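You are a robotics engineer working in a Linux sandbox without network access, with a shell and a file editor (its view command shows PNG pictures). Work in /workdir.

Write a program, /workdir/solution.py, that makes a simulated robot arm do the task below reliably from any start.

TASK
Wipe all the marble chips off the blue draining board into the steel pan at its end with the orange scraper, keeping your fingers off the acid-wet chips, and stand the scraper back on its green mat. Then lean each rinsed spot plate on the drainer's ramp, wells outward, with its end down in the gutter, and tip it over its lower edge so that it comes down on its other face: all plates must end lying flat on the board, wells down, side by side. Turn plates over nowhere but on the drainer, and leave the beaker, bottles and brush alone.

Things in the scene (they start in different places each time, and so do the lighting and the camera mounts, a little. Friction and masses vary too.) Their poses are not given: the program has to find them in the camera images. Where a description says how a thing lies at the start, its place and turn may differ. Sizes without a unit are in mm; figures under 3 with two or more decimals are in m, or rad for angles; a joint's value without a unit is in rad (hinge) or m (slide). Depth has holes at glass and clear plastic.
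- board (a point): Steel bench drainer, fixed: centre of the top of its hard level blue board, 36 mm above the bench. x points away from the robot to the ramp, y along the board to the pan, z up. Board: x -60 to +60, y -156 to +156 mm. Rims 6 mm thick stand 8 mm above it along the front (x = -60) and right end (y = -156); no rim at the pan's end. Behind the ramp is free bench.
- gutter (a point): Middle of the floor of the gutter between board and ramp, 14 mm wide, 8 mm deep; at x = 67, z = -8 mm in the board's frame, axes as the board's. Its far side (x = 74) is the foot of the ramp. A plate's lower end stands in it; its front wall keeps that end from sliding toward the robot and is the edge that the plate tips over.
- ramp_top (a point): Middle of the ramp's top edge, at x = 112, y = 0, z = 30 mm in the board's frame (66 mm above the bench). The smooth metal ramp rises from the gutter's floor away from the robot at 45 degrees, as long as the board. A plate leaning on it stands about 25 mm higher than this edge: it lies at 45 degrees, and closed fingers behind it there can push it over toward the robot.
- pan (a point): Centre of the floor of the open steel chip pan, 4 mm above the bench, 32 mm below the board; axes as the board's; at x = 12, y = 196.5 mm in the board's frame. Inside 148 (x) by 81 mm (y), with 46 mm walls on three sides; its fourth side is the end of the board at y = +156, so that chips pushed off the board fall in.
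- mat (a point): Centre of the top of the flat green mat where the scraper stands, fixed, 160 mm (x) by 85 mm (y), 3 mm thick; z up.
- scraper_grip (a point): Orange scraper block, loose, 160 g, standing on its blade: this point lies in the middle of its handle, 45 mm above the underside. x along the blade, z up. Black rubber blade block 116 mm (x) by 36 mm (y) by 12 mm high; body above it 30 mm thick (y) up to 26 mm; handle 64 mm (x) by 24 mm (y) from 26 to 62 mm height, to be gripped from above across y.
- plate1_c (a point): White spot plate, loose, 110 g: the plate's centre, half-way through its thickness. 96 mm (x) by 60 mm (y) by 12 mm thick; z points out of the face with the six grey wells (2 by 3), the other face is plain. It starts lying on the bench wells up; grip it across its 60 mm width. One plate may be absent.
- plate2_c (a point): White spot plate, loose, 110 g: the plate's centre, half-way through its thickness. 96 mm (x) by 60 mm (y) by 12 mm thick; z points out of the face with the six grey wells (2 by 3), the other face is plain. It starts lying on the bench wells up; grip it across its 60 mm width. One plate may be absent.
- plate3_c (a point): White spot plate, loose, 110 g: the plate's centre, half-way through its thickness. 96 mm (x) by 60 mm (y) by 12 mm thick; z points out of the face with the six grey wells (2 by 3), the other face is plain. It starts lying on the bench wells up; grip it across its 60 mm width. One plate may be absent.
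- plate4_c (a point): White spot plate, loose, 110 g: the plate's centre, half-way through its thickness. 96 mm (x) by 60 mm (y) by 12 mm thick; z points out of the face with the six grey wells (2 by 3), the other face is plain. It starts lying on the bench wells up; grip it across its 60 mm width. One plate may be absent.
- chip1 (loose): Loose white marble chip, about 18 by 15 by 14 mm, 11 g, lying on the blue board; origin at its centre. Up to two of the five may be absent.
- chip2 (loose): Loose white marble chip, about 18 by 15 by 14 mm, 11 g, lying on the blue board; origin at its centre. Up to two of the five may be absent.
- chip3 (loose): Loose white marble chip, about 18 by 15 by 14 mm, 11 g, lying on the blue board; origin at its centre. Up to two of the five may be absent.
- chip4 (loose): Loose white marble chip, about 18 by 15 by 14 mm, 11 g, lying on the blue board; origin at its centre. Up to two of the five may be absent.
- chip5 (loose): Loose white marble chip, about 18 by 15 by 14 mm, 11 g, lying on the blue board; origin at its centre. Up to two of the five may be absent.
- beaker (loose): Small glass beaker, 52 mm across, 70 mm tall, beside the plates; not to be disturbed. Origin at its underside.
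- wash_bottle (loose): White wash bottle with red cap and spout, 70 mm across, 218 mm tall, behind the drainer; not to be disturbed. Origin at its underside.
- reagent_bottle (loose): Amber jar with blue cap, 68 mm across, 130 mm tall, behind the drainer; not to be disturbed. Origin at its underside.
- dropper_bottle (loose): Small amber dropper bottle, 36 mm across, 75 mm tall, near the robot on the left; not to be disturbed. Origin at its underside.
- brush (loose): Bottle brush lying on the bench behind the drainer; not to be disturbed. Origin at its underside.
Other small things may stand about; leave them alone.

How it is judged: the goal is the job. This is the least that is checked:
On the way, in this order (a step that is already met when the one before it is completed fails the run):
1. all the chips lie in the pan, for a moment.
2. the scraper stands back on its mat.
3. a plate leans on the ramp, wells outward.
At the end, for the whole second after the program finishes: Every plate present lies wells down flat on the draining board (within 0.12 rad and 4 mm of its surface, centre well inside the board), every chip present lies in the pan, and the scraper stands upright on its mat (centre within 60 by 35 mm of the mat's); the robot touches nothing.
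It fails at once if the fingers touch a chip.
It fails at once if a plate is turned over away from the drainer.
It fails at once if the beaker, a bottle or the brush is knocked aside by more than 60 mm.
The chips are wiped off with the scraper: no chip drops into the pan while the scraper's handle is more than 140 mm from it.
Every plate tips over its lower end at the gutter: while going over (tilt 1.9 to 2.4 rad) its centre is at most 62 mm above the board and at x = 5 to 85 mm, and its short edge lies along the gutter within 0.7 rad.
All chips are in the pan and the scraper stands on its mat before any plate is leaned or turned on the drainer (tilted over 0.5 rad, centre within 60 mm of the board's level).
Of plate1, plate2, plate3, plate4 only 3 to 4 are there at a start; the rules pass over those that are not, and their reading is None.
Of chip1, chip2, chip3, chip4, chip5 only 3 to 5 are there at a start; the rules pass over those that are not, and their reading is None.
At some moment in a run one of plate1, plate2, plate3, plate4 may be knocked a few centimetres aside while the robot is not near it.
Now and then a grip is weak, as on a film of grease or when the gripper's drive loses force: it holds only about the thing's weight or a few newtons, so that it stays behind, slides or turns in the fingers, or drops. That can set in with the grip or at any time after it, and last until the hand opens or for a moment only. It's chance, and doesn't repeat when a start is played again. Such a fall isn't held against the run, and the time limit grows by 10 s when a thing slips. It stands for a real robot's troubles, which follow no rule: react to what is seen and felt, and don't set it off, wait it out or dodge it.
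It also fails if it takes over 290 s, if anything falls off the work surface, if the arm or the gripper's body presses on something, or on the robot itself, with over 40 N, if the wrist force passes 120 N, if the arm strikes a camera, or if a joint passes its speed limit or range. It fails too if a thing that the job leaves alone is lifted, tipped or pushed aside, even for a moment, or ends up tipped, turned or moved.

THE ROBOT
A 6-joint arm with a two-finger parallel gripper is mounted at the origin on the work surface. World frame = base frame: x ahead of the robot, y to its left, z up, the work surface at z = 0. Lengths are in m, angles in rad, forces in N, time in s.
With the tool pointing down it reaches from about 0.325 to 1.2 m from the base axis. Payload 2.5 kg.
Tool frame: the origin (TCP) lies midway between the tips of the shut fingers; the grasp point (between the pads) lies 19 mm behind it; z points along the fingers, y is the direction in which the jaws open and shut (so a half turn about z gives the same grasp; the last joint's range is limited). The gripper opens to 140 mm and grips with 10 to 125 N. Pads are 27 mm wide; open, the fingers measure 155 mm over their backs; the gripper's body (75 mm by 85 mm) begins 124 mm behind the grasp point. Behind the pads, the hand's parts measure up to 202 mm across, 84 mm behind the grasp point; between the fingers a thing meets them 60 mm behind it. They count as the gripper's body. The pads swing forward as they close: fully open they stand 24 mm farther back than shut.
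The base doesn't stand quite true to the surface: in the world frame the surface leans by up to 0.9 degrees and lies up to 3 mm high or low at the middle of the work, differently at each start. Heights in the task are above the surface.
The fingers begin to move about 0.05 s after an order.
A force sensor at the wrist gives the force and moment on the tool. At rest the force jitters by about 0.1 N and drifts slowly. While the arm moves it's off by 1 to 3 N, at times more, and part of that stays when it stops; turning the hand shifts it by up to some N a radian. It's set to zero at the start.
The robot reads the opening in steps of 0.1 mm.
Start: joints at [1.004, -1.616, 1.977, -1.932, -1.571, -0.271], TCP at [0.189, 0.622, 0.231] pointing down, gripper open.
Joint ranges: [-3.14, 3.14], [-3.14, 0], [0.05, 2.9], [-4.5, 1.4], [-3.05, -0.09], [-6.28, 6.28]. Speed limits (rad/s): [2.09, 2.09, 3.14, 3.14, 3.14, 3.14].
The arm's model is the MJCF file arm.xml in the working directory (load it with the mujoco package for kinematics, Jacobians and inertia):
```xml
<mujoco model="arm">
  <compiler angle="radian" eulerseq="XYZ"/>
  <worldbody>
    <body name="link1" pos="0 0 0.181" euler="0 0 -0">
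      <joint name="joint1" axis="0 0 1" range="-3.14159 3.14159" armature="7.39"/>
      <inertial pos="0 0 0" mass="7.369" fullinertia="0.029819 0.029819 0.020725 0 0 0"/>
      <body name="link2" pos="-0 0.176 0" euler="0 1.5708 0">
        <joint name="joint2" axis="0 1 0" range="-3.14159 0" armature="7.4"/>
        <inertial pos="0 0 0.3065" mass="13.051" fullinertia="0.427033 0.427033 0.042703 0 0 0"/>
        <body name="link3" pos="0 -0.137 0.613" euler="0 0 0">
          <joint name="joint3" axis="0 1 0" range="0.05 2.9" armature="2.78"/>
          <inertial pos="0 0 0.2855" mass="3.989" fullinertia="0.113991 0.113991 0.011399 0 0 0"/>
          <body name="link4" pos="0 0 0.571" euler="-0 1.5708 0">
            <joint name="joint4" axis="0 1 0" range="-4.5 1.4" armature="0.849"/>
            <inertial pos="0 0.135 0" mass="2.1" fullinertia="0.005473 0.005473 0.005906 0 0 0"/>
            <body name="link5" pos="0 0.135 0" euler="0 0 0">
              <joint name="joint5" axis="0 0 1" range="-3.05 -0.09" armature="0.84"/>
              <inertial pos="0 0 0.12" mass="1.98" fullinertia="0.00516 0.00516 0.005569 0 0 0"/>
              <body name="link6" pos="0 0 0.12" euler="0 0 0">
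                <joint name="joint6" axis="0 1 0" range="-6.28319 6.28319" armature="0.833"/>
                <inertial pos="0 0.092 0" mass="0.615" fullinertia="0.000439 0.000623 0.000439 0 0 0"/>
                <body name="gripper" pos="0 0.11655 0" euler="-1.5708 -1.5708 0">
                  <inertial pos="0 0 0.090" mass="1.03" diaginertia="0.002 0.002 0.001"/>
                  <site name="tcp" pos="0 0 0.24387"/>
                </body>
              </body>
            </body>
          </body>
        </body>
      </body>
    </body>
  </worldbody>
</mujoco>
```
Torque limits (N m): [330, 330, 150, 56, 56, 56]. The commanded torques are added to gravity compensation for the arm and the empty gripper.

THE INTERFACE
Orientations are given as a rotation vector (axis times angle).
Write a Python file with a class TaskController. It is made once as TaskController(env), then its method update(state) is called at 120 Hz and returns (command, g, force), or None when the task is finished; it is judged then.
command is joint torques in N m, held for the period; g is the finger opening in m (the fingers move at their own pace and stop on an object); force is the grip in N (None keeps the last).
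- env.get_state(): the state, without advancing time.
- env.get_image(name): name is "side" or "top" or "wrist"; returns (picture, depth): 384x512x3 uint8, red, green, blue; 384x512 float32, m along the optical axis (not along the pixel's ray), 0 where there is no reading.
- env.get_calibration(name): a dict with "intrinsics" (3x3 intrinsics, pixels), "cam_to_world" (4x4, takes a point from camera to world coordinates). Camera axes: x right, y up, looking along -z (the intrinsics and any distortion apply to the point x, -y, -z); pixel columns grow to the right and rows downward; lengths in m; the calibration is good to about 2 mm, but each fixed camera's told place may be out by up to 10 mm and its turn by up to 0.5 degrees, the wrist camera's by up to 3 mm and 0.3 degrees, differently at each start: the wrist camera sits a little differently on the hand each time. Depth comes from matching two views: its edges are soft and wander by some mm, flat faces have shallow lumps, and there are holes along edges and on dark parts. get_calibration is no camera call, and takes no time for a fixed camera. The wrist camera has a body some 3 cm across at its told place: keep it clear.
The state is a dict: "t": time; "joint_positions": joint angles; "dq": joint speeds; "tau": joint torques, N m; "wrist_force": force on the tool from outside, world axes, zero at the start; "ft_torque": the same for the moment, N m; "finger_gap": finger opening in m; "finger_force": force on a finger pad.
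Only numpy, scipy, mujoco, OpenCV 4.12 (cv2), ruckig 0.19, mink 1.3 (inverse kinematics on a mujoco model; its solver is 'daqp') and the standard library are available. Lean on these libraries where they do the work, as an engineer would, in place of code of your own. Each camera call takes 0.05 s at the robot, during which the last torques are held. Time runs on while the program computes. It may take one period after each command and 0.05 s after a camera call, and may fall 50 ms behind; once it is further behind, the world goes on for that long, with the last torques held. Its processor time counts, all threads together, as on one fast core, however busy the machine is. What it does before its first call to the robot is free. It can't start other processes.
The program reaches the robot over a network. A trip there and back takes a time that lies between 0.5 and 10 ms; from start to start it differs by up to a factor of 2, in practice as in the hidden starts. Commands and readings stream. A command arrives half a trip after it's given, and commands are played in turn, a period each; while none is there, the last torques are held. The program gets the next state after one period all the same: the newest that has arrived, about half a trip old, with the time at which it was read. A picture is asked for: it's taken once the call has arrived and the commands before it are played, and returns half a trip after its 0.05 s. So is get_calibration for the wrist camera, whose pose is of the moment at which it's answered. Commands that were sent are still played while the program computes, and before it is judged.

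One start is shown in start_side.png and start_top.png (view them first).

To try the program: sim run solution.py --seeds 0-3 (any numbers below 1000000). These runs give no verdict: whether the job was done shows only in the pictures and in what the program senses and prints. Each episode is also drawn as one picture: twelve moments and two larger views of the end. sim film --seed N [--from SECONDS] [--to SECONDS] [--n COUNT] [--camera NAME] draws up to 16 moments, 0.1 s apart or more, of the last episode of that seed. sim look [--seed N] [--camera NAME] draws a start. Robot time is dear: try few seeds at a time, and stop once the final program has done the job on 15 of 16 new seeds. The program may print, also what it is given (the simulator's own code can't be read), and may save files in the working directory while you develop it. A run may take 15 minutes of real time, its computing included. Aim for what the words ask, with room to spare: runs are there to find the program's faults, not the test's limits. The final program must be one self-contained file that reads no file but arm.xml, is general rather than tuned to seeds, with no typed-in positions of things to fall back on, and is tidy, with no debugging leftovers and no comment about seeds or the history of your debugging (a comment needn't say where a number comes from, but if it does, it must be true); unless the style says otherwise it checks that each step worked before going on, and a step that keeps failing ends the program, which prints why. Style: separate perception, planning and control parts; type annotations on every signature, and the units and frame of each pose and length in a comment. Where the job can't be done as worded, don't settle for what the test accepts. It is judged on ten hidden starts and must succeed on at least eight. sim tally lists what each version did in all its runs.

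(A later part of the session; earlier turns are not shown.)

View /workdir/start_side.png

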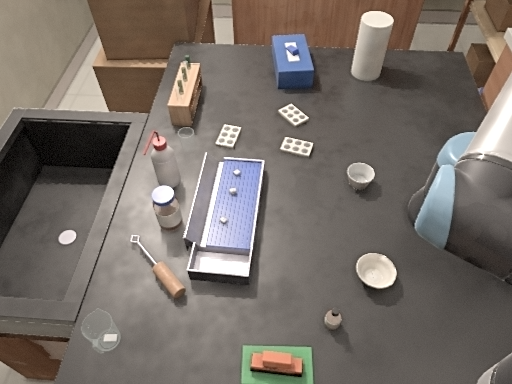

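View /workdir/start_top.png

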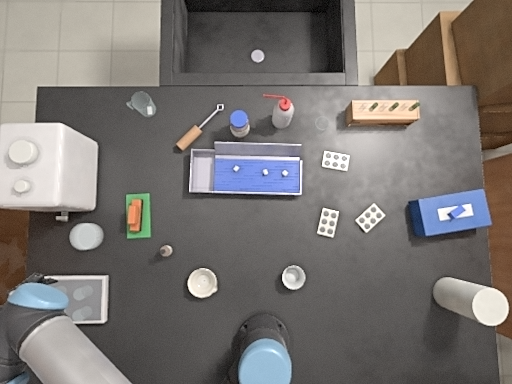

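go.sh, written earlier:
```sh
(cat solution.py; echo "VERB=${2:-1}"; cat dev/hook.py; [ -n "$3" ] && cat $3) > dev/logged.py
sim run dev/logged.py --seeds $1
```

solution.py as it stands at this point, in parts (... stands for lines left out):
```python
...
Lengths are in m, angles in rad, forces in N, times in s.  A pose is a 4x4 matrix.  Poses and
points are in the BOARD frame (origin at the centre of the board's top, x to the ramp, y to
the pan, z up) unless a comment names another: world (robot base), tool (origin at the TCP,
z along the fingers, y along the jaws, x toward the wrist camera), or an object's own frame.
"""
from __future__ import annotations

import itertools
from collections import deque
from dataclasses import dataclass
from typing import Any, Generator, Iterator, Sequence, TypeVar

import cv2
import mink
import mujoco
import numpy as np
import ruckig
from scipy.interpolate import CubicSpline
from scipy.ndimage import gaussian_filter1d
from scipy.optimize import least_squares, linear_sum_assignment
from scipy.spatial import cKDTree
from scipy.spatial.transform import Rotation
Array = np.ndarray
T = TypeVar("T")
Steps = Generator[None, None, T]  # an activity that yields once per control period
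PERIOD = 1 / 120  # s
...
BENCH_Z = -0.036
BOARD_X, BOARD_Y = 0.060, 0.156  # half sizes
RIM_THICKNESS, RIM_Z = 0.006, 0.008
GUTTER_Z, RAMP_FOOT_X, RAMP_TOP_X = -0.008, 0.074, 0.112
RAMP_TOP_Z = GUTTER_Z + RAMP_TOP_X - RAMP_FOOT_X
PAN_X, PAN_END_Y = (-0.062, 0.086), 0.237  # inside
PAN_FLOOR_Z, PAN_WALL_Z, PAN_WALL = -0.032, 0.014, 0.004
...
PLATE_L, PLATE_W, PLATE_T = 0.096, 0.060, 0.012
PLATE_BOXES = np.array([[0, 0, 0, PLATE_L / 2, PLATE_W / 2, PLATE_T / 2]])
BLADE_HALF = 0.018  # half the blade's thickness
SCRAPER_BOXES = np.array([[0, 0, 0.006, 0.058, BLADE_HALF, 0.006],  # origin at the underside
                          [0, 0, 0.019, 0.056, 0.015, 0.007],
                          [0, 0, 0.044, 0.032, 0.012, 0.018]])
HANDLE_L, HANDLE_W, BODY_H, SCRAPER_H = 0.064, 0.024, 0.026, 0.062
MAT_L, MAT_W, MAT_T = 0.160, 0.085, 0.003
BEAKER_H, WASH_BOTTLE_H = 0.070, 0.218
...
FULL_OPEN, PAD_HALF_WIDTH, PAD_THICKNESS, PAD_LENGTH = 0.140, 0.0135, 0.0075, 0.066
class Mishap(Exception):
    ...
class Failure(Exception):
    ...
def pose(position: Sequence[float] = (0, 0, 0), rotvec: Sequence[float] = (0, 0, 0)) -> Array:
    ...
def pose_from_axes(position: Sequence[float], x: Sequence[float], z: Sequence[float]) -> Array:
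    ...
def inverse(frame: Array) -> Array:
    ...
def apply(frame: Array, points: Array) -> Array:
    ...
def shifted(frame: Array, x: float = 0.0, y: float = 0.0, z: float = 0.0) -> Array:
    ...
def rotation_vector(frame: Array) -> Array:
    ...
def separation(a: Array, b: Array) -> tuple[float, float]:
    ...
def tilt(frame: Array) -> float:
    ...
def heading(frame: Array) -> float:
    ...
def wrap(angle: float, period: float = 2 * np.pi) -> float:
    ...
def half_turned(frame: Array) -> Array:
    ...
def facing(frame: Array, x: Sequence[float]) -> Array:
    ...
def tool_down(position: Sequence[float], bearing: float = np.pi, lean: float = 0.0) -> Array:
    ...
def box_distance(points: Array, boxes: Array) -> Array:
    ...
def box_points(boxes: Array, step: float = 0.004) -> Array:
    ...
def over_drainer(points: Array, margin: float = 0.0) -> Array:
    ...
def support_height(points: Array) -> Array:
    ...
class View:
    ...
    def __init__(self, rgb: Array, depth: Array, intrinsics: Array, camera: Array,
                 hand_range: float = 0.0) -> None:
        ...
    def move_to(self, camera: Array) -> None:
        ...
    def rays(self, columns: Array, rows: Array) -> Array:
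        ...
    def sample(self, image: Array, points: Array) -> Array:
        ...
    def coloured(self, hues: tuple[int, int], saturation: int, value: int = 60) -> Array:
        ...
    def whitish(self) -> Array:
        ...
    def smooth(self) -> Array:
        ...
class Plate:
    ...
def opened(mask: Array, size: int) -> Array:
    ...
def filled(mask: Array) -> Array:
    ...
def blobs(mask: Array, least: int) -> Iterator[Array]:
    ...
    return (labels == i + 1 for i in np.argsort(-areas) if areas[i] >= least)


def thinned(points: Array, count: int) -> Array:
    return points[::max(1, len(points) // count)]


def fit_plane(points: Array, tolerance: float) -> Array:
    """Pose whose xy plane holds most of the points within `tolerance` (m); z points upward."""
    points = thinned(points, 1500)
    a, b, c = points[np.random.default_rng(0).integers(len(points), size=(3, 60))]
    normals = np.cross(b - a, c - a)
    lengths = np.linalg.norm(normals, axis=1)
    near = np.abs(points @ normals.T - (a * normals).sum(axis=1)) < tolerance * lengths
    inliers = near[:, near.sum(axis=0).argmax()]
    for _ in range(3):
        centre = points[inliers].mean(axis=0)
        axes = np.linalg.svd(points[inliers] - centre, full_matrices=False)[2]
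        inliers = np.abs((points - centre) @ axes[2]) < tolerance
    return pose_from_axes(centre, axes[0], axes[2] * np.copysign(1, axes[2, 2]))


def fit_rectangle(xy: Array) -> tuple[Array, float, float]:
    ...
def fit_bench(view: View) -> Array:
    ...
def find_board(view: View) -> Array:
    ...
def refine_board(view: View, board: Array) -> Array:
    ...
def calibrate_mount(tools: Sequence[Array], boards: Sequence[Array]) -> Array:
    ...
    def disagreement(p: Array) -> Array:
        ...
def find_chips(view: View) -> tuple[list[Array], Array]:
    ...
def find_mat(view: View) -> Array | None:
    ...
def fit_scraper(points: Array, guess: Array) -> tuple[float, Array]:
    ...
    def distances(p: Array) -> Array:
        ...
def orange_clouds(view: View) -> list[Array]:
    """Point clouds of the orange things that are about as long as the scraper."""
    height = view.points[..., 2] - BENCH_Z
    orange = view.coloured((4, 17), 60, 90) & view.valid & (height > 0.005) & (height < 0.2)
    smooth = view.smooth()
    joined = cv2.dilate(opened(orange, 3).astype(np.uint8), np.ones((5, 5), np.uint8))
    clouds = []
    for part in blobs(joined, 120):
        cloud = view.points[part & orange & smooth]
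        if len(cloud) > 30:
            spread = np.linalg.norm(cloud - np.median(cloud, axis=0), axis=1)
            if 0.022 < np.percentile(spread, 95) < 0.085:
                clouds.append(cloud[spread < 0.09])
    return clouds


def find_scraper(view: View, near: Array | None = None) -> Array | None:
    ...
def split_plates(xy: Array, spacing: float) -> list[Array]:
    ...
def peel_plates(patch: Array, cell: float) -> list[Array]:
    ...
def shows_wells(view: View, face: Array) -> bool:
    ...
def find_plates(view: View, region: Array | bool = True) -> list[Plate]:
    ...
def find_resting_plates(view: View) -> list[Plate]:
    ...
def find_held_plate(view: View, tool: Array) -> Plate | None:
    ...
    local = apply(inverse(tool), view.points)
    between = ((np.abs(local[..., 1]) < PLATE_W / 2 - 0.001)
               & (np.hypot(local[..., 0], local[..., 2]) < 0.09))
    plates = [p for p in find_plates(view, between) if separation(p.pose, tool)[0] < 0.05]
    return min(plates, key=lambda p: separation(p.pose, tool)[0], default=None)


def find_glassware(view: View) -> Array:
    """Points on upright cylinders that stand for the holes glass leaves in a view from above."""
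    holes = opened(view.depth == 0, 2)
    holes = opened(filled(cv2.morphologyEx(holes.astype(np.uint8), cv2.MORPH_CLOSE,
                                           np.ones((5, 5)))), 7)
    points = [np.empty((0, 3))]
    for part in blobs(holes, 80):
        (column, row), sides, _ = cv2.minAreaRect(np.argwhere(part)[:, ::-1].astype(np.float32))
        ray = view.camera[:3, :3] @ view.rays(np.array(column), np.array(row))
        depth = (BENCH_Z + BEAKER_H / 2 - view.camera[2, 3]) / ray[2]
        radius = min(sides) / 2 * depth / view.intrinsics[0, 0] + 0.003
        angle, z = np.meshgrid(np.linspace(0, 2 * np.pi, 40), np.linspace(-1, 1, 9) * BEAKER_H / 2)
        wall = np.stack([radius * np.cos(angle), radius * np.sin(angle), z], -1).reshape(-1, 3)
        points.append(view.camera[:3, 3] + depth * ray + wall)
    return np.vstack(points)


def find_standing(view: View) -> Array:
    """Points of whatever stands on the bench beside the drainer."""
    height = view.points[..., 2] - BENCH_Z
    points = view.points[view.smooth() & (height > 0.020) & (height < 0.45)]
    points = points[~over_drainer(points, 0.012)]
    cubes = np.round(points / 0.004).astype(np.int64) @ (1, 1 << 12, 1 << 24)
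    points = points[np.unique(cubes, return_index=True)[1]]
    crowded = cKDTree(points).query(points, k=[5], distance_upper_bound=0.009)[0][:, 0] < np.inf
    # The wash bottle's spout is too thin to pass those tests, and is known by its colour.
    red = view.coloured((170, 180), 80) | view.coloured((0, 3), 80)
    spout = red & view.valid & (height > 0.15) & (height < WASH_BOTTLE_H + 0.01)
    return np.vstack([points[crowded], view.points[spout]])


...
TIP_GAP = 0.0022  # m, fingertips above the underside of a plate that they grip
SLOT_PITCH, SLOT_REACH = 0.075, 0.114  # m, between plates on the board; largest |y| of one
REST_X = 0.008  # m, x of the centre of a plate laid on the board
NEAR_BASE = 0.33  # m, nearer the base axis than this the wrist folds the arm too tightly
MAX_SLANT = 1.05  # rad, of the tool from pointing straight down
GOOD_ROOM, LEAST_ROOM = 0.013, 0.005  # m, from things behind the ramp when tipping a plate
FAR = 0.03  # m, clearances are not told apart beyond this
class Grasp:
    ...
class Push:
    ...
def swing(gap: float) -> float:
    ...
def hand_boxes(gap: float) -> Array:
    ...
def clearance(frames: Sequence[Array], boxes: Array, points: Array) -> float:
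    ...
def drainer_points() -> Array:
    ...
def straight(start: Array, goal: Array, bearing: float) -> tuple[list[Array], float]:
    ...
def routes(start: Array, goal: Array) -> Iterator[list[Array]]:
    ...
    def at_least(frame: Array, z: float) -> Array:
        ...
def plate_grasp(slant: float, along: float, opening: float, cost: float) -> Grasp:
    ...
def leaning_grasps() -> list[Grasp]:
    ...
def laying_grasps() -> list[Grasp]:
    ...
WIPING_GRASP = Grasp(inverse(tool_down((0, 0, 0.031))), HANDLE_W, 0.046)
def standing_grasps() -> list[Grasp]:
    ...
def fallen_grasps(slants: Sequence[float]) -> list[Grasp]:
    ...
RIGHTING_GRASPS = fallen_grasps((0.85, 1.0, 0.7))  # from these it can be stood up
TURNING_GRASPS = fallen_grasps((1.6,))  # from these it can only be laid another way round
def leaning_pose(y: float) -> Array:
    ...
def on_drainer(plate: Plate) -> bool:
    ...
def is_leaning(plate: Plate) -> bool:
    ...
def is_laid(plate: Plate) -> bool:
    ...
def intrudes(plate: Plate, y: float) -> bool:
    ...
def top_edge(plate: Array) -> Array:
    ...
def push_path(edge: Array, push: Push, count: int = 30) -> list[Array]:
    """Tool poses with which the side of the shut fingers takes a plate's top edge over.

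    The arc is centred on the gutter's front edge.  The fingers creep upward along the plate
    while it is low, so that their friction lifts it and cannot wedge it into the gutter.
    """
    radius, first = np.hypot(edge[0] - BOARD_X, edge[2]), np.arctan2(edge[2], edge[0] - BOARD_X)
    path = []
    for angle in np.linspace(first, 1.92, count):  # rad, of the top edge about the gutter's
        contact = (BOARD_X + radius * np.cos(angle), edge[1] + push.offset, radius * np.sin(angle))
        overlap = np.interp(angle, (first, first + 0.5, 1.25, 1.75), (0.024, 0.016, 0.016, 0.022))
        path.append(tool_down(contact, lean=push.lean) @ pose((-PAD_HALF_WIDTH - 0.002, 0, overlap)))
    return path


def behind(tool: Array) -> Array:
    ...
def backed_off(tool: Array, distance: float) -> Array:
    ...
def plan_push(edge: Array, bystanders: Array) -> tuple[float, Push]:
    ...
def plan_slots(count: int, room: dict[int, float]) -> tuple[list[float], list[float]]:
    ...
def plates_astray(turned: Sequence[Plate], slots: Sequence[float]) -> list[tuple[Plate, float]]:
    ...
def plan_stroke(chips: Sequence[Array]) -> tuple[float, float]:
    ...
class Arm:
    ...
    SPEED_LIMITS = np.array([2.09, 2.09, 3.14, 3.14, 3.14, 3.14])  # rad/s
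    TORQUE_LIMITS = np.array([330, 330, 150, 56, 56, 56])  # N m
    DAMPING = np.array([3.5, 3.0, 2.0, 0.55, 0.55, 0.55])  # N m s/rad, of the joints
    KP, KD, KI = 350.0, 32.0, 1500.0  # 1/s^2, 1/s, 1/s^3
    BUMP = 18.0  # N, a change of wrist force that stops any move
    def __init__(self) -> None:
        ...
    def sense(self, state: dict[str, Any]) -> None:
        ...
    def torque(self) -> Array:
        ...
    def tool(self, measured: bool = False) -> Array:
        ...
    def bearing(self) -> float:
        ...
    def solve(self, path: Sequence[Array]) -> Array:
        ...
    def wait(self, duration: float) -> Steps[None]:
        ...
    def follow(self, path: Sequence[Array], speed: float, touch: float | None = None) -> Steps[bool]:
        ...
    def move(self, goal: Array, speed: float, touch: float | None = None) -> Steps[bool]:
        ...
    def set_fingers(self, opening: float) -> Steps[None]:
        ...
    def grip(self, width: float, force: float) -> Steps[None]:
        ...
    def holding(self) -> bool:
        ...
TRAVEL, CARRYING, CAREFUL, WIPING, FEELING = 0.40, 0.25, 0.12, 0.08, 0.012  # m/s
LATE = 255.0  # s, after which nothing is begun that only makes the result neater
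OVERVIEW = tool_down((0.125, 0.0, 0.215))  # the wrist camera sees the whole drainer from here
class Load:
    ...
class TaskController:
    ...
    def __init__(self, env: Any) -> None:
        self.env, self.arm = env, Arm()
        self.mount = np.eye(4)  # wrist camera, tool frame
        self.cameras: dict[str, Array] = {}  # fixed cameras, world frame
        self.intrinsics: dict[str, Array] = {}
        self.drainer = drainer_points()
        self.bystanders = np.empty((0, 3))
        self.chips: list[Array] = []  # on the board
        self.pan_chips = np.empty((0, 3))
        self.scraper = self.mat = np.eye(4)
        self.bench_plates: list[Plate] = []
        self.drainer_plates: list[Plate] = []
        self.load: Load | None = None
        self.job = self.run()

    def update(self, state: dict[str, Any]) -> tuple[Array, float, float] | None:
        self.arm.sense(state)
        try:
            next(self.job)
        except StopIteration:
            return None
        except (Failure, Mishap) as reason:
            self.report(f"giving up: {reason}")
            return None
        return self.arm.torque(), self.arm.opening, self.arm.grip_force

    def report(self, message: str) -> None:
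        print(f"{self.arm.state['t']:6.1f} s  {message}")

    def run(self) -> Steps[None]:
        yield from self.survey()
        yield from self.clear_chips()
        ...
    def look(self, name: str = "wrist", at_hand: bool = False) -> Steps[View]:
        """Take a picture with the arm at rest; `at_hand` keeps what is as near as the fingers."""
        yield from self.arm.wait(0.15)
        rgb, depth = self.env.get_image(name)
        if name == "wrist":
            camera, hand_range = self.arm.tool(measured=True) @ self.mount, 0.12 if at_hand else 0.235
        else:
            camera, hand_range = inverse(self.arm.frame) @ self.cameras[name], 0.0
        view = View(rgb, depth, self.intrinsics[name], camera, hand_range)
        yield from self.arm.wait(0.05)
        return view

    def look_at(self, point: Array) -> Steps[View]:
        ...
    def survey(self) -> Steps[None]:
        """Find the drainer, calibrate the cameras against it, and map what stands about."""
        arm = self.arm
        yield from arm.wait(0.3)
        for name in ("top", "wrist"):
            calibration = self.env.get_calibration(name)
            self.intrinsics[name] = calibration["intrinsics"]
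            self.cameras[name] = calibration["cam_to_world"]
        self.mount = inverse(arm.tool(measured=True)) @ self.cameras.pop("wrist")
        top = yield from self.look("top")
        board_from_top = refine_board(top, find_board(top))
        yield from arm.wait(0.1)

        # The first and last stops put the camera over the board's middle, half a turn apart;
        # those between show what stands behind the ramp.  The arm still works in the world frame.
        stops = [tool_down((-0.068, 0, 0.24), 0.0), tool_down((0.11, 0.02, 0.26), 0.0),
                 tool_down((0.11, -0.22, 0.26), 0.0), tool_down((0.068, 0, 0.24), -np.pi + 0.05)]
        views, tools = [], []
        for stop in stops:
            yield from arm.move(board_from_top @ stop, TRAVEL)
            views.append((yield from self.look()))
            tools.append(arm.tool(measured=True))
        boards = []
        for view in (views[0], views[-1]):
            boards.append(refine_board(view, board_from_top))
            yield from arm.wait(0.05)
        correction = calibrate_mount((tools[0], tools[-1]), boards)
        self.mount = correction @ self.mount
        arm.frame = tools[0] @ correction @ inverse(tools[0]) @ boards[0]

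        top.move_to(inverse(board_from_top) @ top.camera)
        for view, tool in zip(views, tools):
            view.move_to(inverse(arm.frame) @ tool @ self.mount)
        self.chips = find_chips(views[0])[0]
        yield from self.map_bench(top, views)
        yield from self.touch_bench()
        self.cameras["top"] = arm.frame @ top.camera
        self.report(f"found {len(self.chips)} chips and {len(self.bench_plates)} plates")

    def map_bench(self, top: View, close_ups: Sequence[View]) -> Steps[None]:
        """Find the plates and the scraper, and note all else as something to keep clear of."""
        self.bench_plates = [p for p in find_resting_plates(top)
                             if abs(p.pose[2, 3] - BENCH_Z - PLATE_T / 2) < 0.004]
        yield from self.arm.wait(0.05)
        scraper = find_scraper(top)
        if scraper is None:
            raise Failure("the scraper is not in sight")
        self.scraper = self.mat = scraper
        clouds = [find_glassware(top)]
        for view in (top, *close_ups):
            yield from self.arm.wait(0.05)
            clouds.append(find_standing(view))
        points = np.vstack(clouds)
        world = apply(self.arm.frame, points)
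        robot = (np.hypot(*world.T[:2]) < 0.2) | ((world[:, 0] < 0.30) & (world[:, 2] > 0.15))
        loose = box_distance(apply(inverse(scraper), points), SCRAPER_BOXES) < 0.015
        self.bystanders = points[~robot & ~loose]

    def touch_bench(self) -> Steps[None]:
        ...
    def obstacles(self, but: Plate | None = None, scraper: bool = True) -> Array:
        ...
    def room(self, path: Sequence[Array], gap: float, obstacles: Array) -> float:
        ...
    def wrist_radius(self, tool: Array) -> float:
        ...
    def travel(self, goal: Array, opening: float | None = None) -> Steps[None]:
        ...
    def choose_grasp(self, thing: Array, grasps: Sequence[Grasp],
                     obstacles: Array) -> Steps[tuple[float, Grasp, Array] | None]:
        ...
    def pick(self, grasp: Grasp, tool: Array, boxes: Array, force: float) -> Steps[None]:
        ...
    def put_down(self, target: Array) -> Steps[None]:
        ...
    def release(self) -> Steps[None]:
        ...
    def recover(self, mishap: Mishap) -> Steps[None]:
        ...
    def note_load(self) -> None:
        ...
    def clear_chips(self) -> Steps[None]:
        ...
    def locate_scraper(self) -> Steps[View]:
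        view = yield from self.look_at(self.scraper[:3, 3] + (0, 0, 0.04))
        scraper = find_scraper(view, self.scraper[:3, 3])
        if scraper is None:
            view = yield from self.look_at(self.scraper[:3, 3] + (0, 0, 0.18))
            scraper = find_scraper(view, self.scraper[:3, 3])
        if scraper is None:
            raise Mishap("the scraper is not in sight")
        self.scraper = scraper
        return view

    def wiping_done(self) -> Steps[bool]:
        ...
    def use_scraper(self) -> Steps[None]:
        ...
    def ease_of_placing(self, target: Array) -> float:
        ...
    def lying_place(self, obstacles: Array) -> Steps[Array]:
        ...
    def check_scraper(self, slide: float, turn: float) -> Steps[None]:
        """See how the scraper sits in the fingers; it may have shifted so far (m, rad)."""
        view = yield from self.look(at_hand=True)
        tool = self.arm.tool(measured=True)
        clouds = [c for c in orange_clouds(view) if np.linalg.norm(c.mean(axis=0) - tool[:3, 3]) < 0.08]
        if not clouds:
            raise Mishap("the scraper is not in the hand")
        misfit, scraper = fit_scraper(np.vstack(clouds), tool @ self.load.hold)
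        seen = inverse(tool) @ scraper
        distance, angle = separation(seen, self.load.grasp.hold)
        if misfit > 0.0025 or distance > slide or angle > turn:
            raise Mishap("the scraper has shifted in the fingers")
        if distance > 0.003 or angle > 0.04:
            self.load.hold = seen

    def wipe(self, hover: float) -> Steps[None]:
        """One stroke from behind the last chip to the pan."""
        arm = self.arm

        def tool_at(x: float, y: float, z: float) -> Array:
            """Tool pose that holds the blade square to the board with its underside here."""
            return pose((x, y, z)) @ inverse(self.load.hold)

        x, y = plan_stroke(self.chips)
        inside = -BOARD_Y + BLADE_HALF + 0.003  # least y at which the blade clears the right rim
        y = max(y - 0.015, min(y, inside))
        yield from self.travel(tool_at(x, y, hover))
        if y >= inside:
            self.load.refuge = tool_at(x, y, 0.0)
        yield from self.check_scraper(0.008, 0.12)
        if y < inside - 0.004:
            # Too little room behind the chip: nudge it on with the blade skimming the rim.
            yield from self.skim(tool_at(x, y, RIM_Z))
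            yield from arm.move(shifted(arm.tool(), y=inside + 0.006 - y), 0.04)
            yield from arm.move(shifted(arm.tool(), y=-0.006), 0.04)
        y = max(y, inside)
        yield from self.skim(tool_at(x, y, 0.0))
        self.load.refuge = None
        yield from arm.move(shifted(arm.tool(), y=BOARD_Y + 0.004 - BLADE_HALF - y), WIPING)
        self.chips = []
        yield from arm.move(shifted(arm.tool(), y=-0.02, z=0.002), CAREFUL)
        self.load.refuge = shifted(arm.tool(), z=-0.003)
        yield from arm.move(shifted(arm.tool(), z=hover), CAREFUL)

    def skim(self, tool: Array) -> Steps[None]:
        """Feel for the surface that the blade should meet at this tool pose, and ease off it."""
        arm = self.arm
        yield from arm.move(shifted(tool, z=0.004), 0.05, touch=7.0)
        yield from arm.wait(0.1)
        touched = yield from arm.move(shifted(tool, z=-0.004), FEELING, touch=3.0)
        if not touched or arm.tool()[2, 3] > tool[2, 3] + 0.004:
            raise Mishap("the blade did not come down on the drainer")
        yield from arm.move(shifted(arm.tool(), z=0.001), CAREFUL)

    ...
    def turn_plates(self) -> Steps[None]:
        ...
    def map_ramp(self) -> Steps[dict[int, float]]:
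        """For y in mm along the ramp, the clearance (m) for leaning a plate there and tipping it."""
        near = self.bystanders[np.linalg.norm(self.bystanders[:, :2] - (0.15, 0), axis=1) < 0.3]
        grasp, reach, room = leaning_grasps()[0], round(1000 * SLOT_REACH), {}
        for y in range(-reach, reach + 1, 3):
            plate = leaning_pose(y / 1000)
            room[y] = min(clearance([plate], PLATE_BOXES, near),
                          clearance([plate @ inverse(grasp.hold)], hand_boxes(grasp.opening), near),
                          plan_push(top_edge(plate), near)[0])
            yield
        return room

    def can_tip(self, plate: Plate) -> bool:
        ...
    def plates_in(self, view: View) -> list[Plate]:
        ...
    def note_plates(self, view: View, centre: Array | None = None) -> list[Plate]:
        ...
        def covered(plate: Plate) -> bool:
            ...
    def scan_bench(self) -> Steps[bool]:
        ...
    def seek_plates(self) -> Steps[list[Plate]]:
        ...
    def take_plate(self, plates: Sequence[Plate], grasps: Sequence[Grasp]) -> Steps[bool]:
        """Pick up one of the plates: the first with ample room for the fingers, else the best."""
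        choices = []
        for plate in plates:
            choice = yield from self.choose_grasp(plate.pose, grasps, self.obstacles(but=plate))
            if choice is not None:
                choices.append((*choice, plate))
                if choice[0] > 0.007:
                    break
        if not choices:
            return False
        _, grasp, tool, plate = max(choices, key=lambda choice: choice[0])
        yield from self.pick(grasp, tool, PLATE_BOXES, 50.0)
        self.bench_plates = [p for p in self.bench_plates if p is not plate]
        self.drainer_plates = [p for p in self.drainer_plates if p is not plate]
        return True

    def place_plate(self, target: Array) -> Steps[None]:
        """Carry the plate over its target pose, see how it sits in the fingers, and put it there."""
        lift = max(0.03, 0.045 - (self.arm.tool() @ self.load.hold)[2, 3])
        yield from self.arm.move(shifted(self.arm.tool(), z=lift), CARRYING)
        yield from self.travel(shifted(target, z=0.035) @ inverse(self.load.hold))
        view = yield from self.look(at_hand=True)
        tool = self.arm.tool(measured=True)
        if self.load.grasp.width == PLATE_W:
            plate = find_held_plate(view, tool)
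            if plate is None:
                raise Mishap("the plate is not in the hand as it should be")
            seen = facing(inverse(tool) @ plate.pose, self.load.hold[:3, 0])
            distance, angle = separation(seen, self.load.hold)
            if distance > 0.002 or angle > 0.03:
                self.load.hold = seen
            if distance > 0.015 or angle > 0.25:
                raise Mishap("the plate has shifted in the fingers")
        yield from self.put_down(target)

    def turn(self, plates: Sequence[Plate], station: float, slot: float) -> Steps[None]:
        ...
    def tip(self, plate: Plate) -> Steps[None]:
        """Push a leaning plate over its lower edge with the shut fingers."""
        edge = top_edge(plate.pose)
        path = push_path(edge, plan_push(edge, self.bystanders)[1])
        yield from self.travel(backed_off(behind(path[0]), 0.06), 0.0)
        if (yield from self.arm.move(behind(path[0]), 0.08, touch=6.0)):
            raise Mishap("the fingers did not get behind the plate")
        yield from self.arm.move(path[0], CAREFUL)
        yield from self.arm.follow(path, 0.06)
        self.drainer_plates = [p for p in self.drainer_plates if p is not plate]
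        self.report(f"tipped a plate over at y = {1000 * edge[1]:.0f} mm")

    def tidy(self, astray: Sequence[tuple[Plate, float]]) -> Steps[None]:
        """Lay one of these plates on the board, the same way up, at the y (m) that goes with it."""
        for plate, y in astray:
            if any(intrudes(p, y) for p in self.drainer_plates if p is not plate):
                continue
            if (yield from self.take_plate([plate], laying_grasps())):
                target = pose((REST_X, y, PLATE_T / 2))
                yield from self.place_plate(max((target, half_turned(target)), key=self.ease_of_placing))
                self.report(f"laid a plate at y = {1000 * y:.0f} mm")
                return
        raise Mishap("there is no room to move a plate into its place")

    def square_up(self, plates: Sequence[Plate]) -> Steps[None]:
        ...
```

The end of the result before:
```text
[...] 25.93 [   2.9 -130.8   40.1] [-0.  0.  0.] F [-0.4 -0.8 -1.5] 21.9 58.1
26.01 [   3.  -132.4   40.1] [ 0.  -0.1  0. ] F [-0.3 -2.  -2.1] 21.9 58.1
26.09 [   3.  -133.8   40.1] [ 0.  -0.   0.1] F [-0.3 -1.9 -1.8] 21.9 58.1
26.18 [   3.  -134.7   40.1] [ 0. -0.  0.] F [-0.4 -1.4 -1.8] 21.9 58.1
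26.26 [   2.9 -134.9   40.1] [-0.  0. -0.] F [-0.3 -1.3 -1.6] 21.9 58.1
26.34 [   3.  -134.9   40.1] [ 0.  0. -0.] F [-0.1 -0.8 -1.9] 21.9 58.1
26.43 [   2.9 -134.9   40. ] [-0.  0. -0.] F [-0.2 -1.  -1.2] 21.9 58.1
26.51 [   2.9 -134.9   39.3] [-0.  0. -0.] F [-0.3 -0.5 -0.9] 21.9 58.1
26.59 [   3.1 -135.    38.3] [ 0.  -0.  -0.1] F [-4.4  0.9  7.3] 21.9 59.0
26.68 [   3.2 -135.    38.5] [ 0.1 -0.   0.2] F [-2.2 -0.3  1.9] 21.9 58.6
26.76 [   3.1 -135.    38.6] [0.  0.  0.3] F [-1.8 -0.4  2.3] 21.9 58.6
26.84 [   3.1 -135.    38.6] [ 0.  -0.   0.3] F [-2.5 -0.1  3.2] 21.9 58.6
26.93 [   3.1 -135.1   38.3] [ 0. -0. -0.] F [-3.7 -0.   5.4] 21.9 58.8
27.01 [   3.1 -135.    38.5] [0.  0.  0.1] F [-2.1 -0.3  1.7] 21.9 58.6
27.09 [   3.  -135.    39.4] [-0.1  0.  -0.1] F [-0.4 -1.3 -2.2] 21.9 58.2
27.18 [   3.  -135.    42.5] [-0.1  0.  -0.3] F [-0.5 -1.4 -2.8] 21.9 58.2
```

```bash
cd /workdir; cat > dev/n.py <<'E'
import sys,pickle; sys.path.insert(0,'.')
from solution import *
np.set_printoptions(precision=1,suppress=True,linewidth=200)
out=[]
for i in sys.argv[1:]:
    D=pickle.load(open(f'dev/r{i}.pkl','rb'))
    v=[v for v in D['V'] if v['hand']][0];V=View(v['rgb'],v['d'],v['K'],v['cam'],.12)
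    c=[c for c in orange_clouds(V) if np.linalg.norm(c.mean(0)-v['tool'][:3,3])<.08]
    if not c: continue
    m,s=fit_scraper(c[0],v['tool']@WIPING_GRASP.hold);e=inverse(WIPING_GRASP.hold)@inverse(v['tool'])@s
    P=V.points[V.smooth()]*1e3
    # rim positions as seen in this view
    r=P[(abs(P[:,2]-8)<2)&(abs(P[:,1]+159)<9)&(abs(P[:,0])<50)];f=P[(abs(P[:,2]-8)<2)&(abs(P[:,0]+63)<9)&(P[:,1]>-100)&(P[:,1]<50)]
    print(i,'tool',v['tool'][:3,3]*1e3,'shift',e[:3,3]*1e3,np.degrees(rotation_vector(e)),'right rim',np.percentile(r[:,1],[5,50,95]) if len(r) else '','front',np.percentile(f[:,0],[5,50,95]))
    out.append(cv2.resize(v['rgb'][100:300,180:380,::-1],None,fx=3,fy=3))
cv2.imwrite('m.png',np.hstack(out[:3]))
E
python dev/n.py 36621 55287 41804 70901 43060 11367 98042 71063 20071; grep -c '^$' solution.py
```

View /workdir/m.png

```text
36621 tool [   2.  -139.7   66.1] shift [-0.9 -0.1 -0.4] [ 0.1 -0.1  2.5] right rim  front [-64.8 -62.8 -61.7]
55287 tool [   2.1 -162.3   61. ] shift [-1.4 -0.5  0.1] [ 0.   0.1 -0.8] right rim  front [-65.6 -63.7 -61.7]
41804 tool [   2.  -135.1   60.9] shift [-0.7 -0.4 -1.1] [-0.1  0.   0.6] right rim [-159.5 -158.6 -157.6] front [-65.6 -63.7 -62.7]
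70901 tool [   2.  -128.1   66.1] shift [-1.4  0.4 -0.1] [ 0.7  0.1 -0.4] right rim [-160.5 -158.1 -156.3] front [-64.9 -63.  -61. ]
43060 tool [   1.9 -150.8   65.9] shift [-1.1 -0.6 -0.1] [0.  0.1 1.6] right rim  front [-64.9 -62.9 -60.9]
11367 tool [  2.1 -90.1  66.1] shift [-0.7  0.2 -0.6] [0.2 0.  1.2] right rim [-160.  -157.8 -155.6] front [-65.4 -63.5 -62.4]
98042 tool [   2.2 -135.1   66.2] shift [-1.5 -0.4 -0.2] [-0.1 -0.1 -0.3] right rim [-160.3 -159.2 -158.3] front [-64.8 -62.8 -60.9]
71063 tool [  2.  -98.9  65.9] shift [-0.3  0.  -0.3] [ 0.4 -0.2  1.2] right rim [-160.7 -158.2 -156.2] front [-64.2 -63.1 -61.2]
20071 tool [  2.  -49.7  66. ] shift [-0.6  0.3 -0.1] [ 0.7  0.  -0.5] right rim [-160.4 -158.  -156. ] front [-64.8 -62.8 -60.8]
249
```

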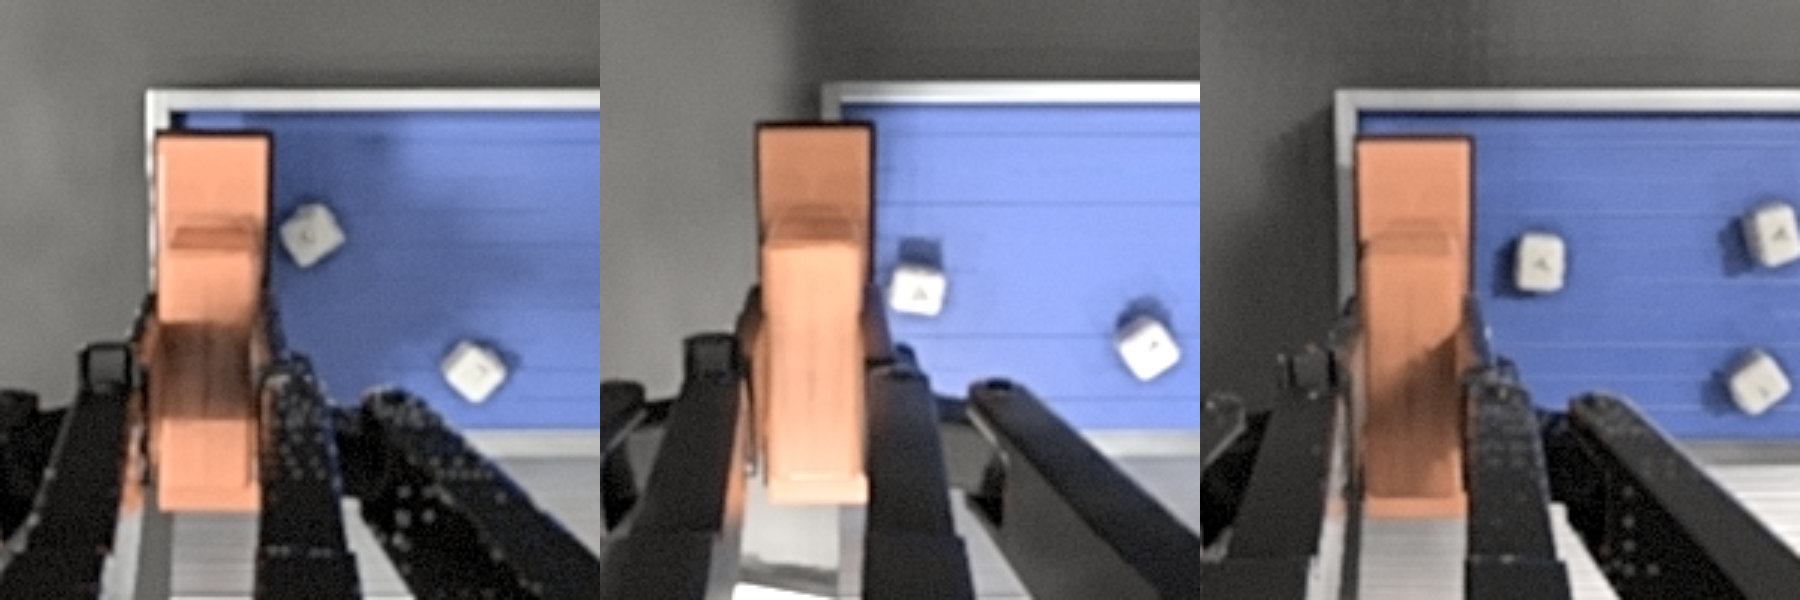

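```bash
cd /workdir; python - <<'E'
exec(open('dev/ed.py').read())
rep("import itertools\n","import itertools\nimport time\n")
rep('''def find_glassware''','''def within_jaws(seen: Array, nominal: Array) -> Array:
    """Pose (tool frame) of a gripped thing, keeping of what was seen only what flat pads allow.

    It can slide along the pads and turn about the jaws' axis, and in no other way.
    """
    result = pose(rotvec=(0, rotation_vector(seen @ inverse(nominal))[1], 0)) @ nominal
    result[:3, 3] = seen[0, 3], nominal[1, 3], seen[2, 3]
    return result


def find_glassware''')
rep("        seen = inverse(tool) @ scraper\n","        seen = within_jaws(inverse(tool) @ scraper, self.load.hold)\n")
rep("seen = facing(inverse(tool) @ plate.pose, self.load.hold[:3, 0])","seen = within_jaws(facing(inverse(tool) @ plate.pose, self.load.hold[:3, 0]),\n                               self.load.hold)")
rep("inside = -BOARD_Y + BLADE_HALF + 0.003","inside = -BOARD_Y + BLADE_HALF + 0.004")
rep("        if distance > 0.003 or angle > 0.04:","        if distance > 0.002 or angle > 0.02:")
between("        self.job = self.run()","        except StopIteration",'''        self.job = self.run()
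        self.respite = 0  # control periods for which the job is held back

    def update(self, state: dict[str, Any]) -> tuple[Array, float, float] | None:
        self.arm.sense(state)
        try:
            self.advance()
''')
rep('''    def report(self''','''    def advance(self) -> None:
        """Let the job take its next step.

        The job thinks only with the arm at rest, but the servo goes unattended meanwhile, and
        would grow unstable if that happened period after period: so it gets a respite after each.
        """
        if self.respite > 0:
            self.respite -= 1
            return
        began = time.process_time()
        next(self.job)
        periods = (time.process_time() - began) / PERIOD
        if periods > 0.5 and not self.arm.dq.any():
            self.respite = min(round(3 * periods), 24)

    def report(self''')
rep('''        yield from arm.wait(0.1)

        # The first''','''
        # The first''')
rep("            boards.append(refine_board(view, board_from_top))\n            yield from arm.wait(0.05)\n","            boards.append(refine_board(view, board_from_top))\n            yield\n")
rep("        yield from self.arm.wait(0.05)\n        scraper = find_scraper(top)","        yield\n        scraper = find_scraper(top)")
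rep("            yield from self.arm.wait(0.05)\n            clouds.append","            yield\n            clouds.append")
rep("        yield from self.arm.wait(0.05)\n        return view","        yield\n        return view")
rep('''    cubes = np.round(points / 0.004).astype(np.int64) @ (1, 1 << 12, 1 << 24)
    points = points[np.unique(cubes, return_index=True)[1]]
''','')
rep("    points = points[~over_drainer(points, 0.012)]\n","    points = one_per_cube(points[~over_drainer(points, 0.012)], 0.004)\n")
rep('''def fit_plane''','''def one_per_cube(points: Array, size: float) -> Array:
    """One of the points from each cube of a grid with this spacing (m)."""
    cubes = np.round(points / size).astype(np.int64) @ (1, 1 << 12, 1 << 24)
    return points[np.unique(cubes, return_index=True)[1]]


def fit_plane''')
rep("        points = np.vstack(clouds)\n        world","        points = one_per_cube(np.vstack(clouds), 0.004)\n        world")
rep("near = self.bystanders[np.linalg.norm(self.bystanders[:, :2] - (0.15, 0), axis=1) < 0.3]","near = self.bystanders[(np.abs(self.bystanders[:, :2] - (0.1, 0)) < (0.14, 0.24)).all(axis=1)]")
rep('''                yield from self.place_plate(max((target, half_turned(target)), key=self.ease_of_placing))
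''','''                target = max((target, half_turned(target)), key=self.ease_of_placing)
                yield from self.place_plate(target)
''')
rep('''        self.drainer_plates = [p for p in self.drainer_plates if p is not plate]
        self.report(f"tipped''','''        self.drainer_plates = [p for p in self.drainer_plates if p is not plate]
        self.report(f"tipped''')
rep('''            overlap''' if False else '''        path.append(tool_down(contact, lean=push.lean) @ pose((-PAD_HALF_WIDTH - 0.002, 0, overlap)))''','''        path.append(tool_down(contact, lean=push.lean) @ pose((-PAD_HALF_WIDTH - 0.002, 0, overlap)))''')
save()
E
awk 'length>104{print FNR": "$0}' solution.py; time bash dev/go.sh 35,30,42,43 0 | cut -c1-250;  python - <<'E'
import pickle,numpy as np,glob,os
for f in sorted(glob.glob('/workdir/dev/r*.pkl'),key=os.path.getmtime)[-4:]:
    L=pickle.load(open(f,'rb'))['L'];dt=np.diff(L[:,0]);v=abs(np.diff(L[:,7:13],axis=0)).max(1)*120;e=abs(L[:,1:7]-L[:,7:13]).max(1)
    print(f,'emax',e.max().round(4),L[e.argmax(),0],e[L[:,0]>3].max().round(4),'moving stalls',[(float(round(L[k,0],1)),float(round(dt[k],3))) for k in np.where((dt>.02)&(v>.05))[0]][:8],L[:,3].max())
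E
```

```text
705:         tool = pose_from_axes((0, 0, BODY_H + 0.008 + PAD_HALF_WIDTH * np.sin(slant)), (0, 0, 1), -wrist)
seed 35: ran (148.38 s, 0.62 s of it while the program computed)
  peaks (forces smoothed over 0.04 s; joint_speed as a share of its limit): {'wrist_N': 15.64, 'joint_speed': 0.6}
  printed:
    id 11367
    touch dz 1.5 board [579.2, 26.5, 36.5, 0.4, 6.4]
      15.3 s  found 4 chips and 3 plates
      40.9 s  the chips are in the pan and the scraper is on its mat
    XXXXXXXXXXXXXXXXXXXXXXXXXXXXXXXXXXXXXXXXX.................................... ([-0.066, 0.084, 0.009], [0.084, 0.009])
      65.4 s  tipped a plate over at y = 85 mm
      75.3 s  laid a plate at y = -66 mm
      99.3 s  tipped a plate over at y = 84 mm
     121.8 s  tipped a plate over at y = 8 mm
     147.0 s  3 plates lie wells down on the board
     147.0 s  done
    last [([6.5, -67.1, 5.7, 0.2, 179.9], False), ([8.7, 82.6, 5.8, 0.1, 179.2], False), ([8.7, 6.7, 5.7, 0.1, -0.5], False)]
seed 30: ran (131.57 s, 0.92 s of it while the program computed)
  peaks (forces smoothed over 0.04 s; joint_speed as a share of its limit): {'wrist_N': 15.44, 'joint_speed': 0.6}
  printed:
    id 36621
    touch dz 1.6 board [552.5, 99.2, 34.7, 0.7, 1.2]
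      15.3 s  found 4 chips and 3 plates
      44.3 s  the chips are in the pan and the scraper is on its mat
    ............................................................................. ([0.075, 0.0, -0.075], [0.075, 0.0, -0.075])
      66.4 s  tipped a plate over at y = 74 mm
      88.2 s  tipped a plate over at y = -0 mm
     108.1 s  tipped a plate over at y = -76 mm
     130.2 s  3 plates lie wells down on the board
     130.2 s  done
    last [([8.6, 72.9, 6.0, 0.0, 0.4], False), ([7.1, -77.3, 5.9, 0.1, -179.6], False), ([8.2, -2.5, 5.9, 0.1, -179.1], False)]
seed 42: ran (187.07 s, 0.6 s of it while the program computed)
  peaks (forces smoothed over 0.04 s; joint_speed as a share of its limit): {'wrist_N': 18.56, 'joint_speed': 0.6}
  printed:
    id 69925
    touch dz 1.1 board [486.6, 4.3, 38.4, 0.5, 2.8]
      15.4 s  found 3 chips and 4 plates
      42.1 s  the chips are in the pan and the scraper is on its mat
    ............................................................................. ([0.111, 0.036, -0.039, -0.114], [0.111, 0.036, -0.039, -0.114])
      61.1 s  tipped a plate over at y = 109 mm
      82.7 s  tipped a plate over at y = 35 mm
     102.4 s  tipped a plate over at y = -40 mm
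     106.5 s  a plate is hemmed in; moving it to the board for a better grip
     116.1 s  laid a plate at y = -114 mm
     118.3 s  a plate is hemmed in; moving it to the board for a better grip
     130.1 s  laid a plate at y = -114 mm
     132.5 s  a plate is hemmed in; moving it to the board for a better grip
     140.4 s  laid a plate at y = -114 mm
     157.5 s  tipped a plate over at y = -115 mm
     185.7 s  4 plates lie wells down on the board
     185.7 s  done
    last [([6.9, 109.2, 6.1, 0.1, -179.8], False), ([7.2, -115.5, 6.1, 0.1, -0.4], False), ([7.6, -40.9, 6.1, 0.1, -179.4], False), ([9.2, 35.4, 6.1, 0.1, 0.3], False)]
seed 43: ran (183.87 s, 0.92 s of it while the program computed)
  peaks (forces smoothed over 0.04 s; joint_speed as a share of its limit): {'wrist_N': 16.92, 'joint_speed': 0.6}
  printed:
    id 81880
    touch dz 0.8 board [537.9, 122.7, 37.9, 0.4, 4.7]
      15.3 s  found 3 chips and 4 plates
      26.3 s  the blade did not come down on the drainer; looking again
      64.8 s  the chips are in the pan and the scraper is on its mat
    XXXXX........................................................................ ([0.114, 0.039, -0.03, -0.099], [0.114, 0.039, -0.03, -0.099])
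      87.9 s  tipped a plate over at y = 113 mm
     108.6 s  tipped a plate over at y = 38 mm
     130.3 s  tipped a plate over at y = -31 mm
     151.7 s  tipped a plate over at y = -100 mm
     182.5 s  4 plates lie wells down on the board
     182.5 s  done
    last [([7.8, -99.8, 6.1, 0.0, 178.6], False), ([14.4, 112.3, 6.1, 0.1, -1.1], False), ([7.2, 39.0, 6.0, 0.1, -0.1], False), ([7.3, -31.3, 6.1, 0.1, 178.1], False)]
seed 30 drawn, picture: /workdir/pics/film_40_30.png
seed 35 drawn, picture: /workdir/pics/film_40_35.png
seed 42 drawn, picture: /workdir/pics/film_40_42.png
seed 43 drawn, picture: /workdir/pics/film_40_43.png
4 run
/workdir/dev/r36621.pkl emax 0.0029 0.8 0.0016 moving stalls [] 2.5177534921186875
/workdir/dev/r11367.pkl emax 0.0019 85.5167 0.0019 moving stalls [] 2.5829179605758243
/workdir/dev/r69925.pkl emax 0.0022 181.9583 0.0022 moving stalls [] 2.6629184183207415
/workdir/dev/r81880.pkl emax 0.004 0.775 0.0026 moving stalls [] 2.6206115514128685

real	5m31.585s
user	0m0.057s
sys	0m0.028s
```

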